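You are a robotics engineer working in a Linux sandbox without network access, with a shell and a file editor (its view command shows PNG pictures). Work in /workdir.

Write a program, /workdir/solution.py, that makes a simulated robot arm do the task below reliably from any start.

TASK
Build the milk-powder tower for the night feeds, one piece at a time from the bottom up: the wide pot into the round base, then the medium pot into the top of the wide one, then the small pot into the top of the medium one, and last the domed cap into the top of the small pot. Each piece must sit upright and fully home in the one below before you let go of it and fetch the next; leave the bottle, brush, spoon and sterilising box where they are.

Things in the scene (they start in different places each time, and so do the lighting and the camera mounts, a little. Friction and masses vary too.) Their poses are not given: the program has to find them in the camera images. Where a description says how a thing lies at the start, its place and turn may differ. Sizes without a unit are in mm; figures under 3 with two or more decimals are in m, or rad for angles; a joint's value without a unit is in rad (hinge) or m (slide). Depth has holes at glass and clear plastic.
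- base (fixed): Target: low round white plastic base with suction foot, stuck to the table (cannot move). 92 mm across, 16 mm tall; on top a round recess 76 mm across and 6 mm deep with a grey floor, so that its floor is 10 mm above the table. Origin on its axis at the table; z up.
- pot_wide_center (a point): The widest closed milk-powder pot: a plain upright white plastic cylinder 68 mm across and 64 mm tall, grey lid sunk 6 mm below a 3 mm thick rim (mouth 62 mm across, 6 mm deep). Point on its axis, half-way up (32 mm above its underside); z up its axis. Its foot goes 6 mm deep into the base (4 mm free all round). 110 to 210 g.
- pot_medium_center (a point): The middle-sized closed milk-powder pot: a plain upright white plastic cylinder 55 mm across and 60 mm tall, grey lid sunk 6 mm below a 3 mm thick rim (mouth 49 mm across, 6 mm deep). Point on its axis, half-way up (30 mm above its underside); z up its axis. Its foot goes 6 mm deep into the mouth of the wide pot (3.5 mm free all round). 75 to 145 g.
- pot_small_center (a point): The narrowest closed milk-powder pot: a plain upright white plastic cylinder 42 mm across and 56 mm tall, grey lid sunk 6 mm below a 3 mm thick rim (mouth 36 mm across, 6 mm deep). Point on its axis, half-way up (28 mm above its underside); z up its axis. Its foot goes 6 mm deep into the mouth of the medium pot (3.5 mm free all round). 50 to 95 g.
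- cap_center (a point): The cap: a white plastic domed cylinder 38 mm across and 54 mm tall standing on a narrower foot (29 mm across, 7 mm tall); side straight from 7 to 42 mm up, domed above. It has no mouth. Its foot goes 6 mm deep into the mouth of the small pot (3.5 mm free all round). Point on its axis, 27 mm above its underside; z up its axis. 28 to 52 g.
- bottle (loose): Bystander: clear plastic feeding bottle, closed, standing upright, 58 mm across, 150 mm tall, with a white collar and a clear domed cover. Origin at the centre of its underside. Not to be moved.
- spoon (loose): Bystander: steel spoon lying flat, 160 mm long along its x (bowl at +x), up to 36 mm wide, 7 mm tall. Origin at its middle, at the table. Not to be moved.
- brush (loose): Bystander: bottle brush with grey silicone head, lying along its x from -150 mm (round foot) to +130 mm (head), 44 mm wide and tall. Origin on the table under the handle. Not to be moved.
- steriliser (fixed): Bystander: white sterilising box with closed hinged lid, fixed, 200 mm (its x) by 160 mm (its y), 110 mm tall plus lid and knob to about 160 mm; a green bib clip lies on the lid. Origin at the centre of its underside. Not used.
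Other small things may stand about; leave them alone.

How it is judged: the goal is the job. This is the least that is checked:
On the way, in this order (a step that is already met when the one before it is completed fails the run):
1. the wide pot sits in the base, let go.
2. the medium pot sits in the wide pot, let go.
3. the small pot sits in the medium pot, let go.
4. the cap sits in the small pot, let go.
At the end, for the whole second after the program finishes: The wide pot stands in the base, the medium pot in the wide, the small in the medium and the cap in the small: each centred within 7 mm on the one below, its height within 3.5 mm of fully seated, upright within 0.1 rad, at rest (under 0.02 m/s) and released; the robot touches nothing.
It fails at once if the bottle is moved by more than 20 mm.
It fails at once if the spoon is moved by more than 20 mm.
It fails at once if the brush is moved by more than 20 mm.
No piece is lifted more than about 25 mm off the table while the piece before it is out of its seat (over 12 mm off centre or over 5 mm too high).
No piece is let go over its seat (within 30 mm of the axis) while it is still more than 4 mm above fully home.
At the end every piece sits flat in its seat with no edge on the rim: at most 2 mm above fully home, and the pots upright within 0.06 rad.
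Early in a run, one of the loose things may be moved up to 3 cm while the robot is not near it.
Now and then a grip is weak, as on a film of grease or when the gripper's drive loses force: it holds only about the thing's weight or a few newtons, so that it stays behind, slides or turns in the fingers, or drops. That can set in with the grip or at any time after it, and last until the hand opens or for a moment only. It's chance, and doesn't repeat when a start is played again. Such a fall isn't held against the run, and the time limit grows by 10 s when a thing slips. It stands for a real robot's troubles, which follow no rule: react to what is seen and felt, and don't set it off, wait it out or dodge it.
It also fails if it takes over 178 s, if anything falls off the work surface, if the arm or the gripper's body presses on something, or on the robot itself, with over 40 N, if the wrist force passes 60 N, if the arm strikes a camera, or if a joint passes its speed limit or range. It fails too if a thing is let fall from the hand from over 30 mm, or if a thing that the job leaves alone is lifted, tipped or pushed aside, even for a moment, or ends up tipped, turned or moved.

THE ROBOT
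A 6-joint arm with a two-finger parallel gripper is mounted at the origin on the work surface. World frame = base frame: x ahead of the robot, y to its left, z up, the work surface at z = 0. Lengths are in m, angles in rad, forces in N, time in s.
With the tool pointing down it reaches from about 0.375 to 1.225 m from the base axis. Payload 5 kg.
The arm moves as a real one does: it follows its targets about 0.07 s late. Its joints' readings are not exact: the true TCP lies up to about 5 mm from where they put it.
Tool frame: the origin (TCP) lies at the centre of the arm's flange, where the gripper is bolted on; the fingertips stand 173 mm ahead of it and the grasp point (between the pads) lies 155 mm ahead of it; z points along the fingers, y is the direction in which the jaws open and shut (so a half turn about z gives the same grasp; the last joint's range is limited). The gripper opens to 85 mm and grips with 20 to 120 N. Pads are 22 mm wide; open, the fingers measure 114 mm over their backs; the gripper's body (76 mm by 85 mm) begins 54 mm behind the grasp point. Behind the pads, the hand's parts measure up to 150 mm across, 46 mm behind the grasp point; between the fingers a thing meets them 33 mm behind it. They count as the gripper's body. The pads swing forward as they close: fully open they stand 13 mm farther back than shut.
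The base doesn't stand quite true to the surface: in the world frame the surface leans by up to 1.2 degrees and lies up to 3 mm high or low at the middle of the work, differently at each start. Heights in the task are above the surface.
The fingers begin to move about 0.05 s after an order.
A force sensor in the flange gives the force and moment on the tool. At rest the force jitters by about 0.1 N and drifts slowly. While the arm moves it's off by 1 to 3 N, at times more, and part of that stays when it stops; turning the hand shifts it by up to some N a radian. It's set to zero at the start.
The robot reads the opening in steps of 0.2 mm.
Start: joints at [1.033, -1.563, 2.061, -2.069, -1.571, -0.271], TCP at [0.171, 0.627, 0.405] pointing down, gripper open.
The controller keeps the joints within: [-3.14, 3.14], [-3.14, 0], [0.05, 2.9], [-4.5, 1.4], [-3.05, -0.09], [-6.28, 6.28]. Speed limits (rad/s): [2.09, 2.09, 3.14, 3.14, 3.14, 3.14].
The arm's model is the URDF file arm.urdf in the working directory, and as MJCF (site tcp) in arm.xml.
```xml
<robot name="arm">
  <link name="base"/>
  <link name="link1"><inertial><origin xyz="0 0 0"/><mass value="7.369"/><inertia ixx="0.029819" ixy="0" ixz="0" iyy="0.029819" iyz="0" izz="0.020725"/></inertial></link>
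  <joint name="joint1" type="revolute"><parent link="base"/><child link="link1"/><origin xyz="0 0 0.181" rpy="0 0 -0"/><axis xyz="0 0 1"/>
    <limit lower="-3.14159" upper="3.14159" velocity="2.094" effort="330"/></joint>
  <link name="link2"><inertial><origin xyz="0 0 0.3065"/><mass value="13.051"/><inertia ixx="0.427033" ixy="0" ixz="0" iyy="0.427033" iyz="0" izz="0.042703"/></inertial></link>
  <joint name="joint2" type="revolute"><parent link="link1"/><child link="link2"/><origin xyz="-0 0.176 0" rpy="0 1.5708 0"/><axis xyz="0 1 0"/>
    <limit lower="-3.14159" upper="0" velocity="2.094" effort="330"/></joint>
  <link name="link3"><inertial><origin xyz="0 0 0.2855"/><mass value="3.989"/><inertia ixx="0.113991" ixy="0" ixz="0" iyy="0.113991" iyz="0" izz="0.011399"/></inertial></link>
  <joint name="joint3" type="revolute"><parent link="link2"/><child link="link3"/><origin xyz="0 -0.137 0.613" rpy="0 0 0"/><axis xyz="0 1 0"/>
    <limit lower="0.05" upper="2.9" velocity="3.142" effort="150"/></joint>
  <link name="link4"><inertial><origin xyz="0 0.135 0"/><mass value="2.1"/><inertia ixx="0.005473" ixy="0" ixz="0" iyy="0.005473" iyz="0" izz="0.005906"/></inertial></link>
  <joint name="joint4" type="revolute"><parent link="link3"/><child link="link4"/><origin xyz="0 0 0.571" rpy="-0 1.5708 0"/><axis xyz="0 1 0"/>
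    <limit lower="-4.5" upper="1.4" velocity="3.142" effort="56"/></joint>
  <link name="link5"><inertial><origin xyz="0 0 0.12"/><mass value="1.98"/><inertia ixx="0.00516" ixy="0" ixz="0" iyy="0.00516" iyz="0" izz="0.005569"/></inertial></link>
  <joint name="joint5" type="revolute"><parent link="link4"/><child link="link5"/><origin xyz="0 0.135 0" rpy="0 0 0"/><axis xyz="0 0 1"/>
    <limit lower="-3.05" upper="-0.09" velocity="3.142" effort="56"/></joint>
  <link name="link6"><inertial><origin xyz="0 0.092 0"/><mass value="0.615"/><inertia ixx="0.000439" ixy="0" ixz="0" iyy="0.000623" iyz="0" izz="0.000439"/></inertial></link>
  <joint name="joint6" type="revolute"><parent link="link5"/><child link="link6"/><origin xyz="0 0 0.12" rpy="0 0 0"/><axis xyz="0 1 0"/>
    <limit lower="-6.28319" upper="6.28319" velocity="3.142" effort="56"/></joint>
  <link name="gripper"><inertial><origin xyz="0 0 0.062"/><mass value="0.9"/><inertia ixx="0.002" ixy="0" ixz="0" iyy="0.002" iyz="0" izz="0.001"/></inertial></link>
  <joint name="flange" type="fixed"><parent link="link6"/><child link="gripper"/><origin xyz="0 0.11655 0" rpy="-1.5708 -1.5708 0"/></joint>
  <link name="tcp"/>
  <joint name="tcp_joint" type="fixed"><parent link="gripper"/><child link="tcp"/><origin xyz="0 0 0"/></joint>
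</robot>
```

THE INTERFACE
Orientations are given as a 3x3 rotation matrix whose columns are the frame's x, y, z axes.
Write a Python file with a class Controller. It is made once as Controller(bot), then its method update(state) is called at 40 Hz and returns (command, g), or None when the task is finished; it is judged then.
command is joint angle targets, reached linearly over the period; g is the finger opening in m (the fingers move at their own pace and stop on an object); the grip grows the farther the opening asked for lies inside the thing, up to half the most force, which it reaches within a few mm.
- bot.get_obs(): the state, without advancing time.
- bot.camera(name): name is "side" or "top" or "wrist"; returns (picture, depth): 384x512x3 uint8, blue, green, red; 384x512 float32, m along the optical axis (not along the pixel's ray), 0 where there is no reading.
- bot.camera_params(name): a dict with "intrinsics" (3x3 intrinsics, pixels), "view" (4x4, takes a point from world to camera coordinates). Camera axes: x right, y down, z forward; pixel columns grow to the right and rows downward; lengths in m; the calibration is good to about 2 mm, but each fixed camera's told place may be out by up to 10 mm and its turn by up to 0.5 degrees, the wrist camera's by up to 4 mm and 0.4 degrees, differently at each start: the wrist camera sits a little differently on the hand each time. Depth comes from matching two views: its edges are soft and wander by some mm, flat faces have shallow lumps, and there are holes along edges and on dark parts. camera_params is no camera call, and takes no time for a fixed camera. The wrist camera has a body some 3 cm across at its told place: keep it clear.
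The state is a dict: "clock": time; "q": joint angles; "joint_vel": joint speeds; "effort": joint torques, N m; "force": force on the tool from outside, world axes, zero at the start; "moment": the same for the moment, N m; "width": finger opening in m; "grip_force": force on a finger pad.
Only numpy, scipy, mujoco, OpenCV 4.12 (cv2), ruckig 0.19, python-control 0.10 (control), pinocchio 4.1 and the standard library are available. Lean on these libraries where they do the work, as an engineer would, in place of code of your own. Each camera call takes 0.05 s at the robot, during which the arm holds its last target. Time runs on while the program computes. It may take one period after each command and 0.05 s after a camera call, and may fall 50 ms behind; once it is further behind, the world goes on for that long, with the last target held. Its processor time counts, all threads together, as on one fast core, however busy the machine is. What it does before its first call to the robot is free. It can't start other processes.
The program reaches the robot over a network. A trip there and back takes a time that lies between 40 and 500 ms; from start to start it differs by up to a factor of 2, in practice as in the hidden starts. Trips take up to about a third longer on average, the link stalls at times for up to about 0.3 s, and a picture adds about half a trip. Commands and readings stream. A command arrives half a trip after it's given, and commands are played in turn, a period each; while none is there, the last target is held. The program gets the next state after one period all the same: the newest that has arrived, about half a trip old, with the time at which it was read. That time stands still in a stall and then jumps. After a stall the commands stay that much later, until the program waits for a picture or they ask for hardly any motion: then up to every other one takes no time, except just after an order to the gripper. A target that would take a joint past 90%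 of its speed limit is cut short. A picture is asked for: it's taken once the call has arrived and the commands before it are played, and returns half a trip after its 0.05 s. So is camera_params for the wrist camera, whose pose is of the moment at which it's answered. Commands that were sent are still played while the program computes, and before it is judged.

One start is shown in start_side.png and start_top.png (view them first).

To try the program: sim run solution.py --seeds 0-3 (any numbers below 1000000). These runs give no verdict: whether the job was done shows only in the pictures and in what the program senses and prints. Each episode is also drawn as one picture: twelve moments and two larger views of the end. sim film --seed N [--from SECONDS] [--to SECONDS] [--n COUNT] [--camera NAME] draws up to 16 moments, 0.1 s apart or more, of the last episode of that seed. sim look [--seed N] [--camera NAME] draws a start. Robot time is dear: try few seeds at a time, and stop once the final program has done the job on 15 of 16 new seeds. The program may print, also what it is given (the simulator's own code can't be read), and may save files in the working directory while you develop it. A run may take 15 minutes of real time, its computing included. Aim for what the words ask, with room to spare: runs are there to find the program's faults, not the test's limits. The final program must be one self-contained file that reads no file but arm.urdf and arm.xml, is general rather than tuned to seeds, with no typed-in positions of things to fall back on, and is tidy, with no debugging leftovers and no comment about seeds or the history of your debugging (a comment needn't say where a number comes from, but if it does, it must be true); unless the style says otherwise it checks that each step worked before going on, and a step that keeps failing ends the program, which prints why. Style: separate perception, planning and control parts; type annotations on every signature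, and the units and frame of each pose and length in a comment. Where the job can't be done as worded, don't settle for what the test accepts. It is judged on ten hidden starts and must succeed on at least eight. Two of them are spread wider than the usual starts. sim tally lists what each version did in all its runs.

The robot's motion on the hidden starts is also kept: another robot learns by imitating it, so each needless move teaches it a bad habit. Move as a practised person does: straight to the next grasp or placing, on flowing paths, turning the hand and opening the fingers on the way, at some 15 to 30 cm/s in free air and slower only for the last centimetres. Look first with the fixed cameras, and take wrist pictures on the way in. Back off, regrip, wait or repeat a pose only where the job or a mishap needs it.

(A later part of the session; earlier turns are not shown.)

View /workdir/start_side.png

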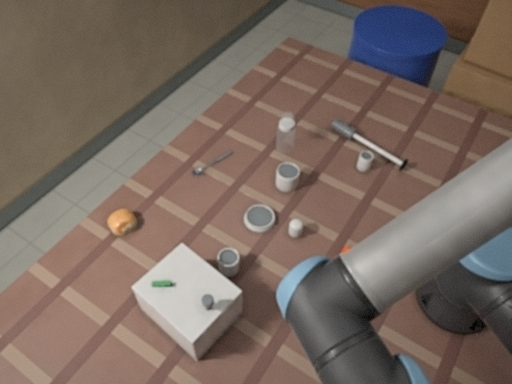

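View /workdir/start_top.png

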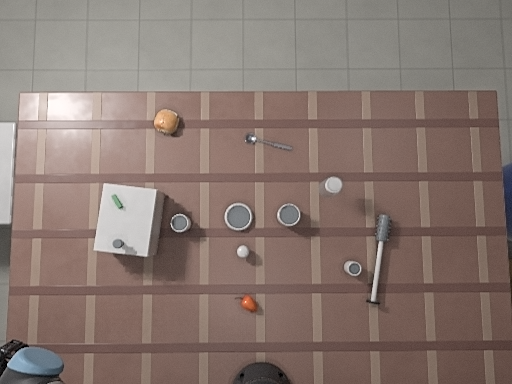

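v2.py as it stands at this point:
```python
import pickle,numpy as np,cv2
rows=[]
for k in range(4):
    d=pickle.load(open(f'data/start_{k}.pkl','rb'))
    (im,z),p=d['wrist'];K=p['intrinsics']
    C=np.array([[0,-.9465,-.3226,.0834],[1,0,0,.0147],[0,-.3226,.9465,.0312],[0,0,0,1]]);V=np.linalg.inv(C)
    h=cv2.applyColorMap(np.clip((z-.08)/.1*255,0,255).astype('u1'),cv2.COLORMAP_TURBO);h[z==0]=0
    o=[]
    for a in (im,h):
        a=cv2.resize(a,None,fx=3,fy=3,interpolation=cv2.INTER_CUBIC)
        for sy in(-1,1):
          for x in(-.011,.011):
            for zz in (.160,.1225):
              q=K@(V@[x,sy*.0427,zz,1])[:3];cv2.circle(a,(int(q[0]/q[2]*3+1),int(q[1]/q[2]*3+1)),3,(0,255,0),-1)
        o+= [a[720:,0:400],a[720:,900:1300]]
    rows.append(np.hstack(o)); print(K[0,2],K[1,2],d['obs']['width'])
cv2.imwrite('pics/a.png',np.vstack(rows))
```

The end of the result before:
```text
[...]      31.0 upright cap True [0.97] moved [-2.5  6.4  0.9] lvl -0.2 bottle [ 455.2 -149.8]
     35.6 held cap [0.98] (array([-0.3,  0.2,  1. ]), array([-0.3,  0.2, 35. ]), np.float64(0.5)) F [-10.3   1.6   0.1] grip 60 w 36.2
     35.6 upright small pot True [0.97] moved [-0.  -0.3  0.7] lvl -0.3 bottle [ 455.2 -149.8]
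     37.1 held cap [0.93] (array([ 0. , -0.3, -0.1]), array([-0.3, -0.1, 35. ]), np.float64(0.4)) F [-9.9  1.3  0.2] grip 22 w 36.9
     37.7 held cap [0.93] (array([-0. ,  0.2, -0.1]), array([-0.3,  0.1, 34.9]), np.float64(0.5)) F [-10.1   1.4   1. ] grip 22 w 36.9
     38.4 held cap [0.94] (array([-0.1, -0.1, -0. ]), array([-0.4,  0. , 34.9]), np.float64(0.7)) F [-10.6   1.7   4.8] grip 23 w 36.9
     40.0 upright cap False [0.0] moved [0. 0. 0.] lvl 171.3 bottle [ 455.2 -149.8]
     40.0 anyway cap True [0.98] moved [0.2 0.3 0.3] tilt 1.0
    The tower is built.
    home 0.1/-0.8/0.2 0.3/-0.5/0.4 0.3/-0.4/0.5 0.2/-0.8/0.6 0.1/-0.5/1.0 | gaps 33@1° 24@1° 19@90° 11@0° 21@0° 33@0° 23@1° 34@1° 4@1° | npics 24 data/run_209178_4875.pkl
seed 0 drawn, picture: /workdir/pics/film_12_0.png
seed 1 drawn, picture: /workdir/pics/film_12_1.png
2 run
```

View /workdir/pics/film_12_1.png

```bash
cd /workdir; cat > plot.py <<'E'
import pickle,sys,numpy as np,cv2
exec(open('solution.py').read())
L=pickle.load(open(sys.argv[1],'rb'));arm=Arm();T=L['ticks']
t=np.array([s['clock'] for s,_,_ in T]);P=np.array([arm.hand(s['q'])[:3,3] for s,_,_ in T])
k=np.r_[True,np.diff(t)>0];t=t[k];P=P[k];S=[s for (s,_,_),a in zip(T,k) if a]
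tt=np.arange(0,t[-1],.025);Pi=np.stack([np.interp(tt,t,c) for c in P.T],1);v=np.linalg.norm(Pi[4:]-Pi[:-4],axis=1)/.1
im=np.full((1150,1800,3),255,'u1');sx=1780/t[-1]
def line(t,y,y0,sc,c): cv2.polylines(im,[np.c_[t*sx,y0-y*sc].astype('i4')],False,c,1,cv2.LINE_AA);cv2.line(im,(0,y0),(1800,y0),(200,200,200))
for s in range(0,int(t[-1]),2): cv2.line(im,(int(s*sx),0),(int(s*sx),640),(230,230,230));cv2.putText(im,str(s),(int(s*sx),650),0,.4,(0,0,0))
line(tt[2:-2],v,200,600,(255,0,0));line(t,P[:,2],400,600,(0,128,0))
line(t,np.array([s['width'] for s in S]),520,1200,(0,0,0));line(t,np.array([s['grip_force'] for s in S]),520,1.3,(0,0,255));line(t,np.array([s['force'][2] for s in S]),610,4,(200,0,200))
cv2.polylines(im,[np.c_[550-P[:,1]*800,1250-P[:,0]*800].astype('i4')],False,(0,0,0),1,cv2.LINE_AA)
cv2.polylines(im,[np.c_[1450-P[:,1]*800,1100-P[:,2]*800].astype('i4')],False,(0,0,0),1,cv2.LINE_AA)
cv2.imwrite('pics/a.png',im)
E
python plot.py data/run_209178_4875.pkl
```

View /workdir/pics/a.png

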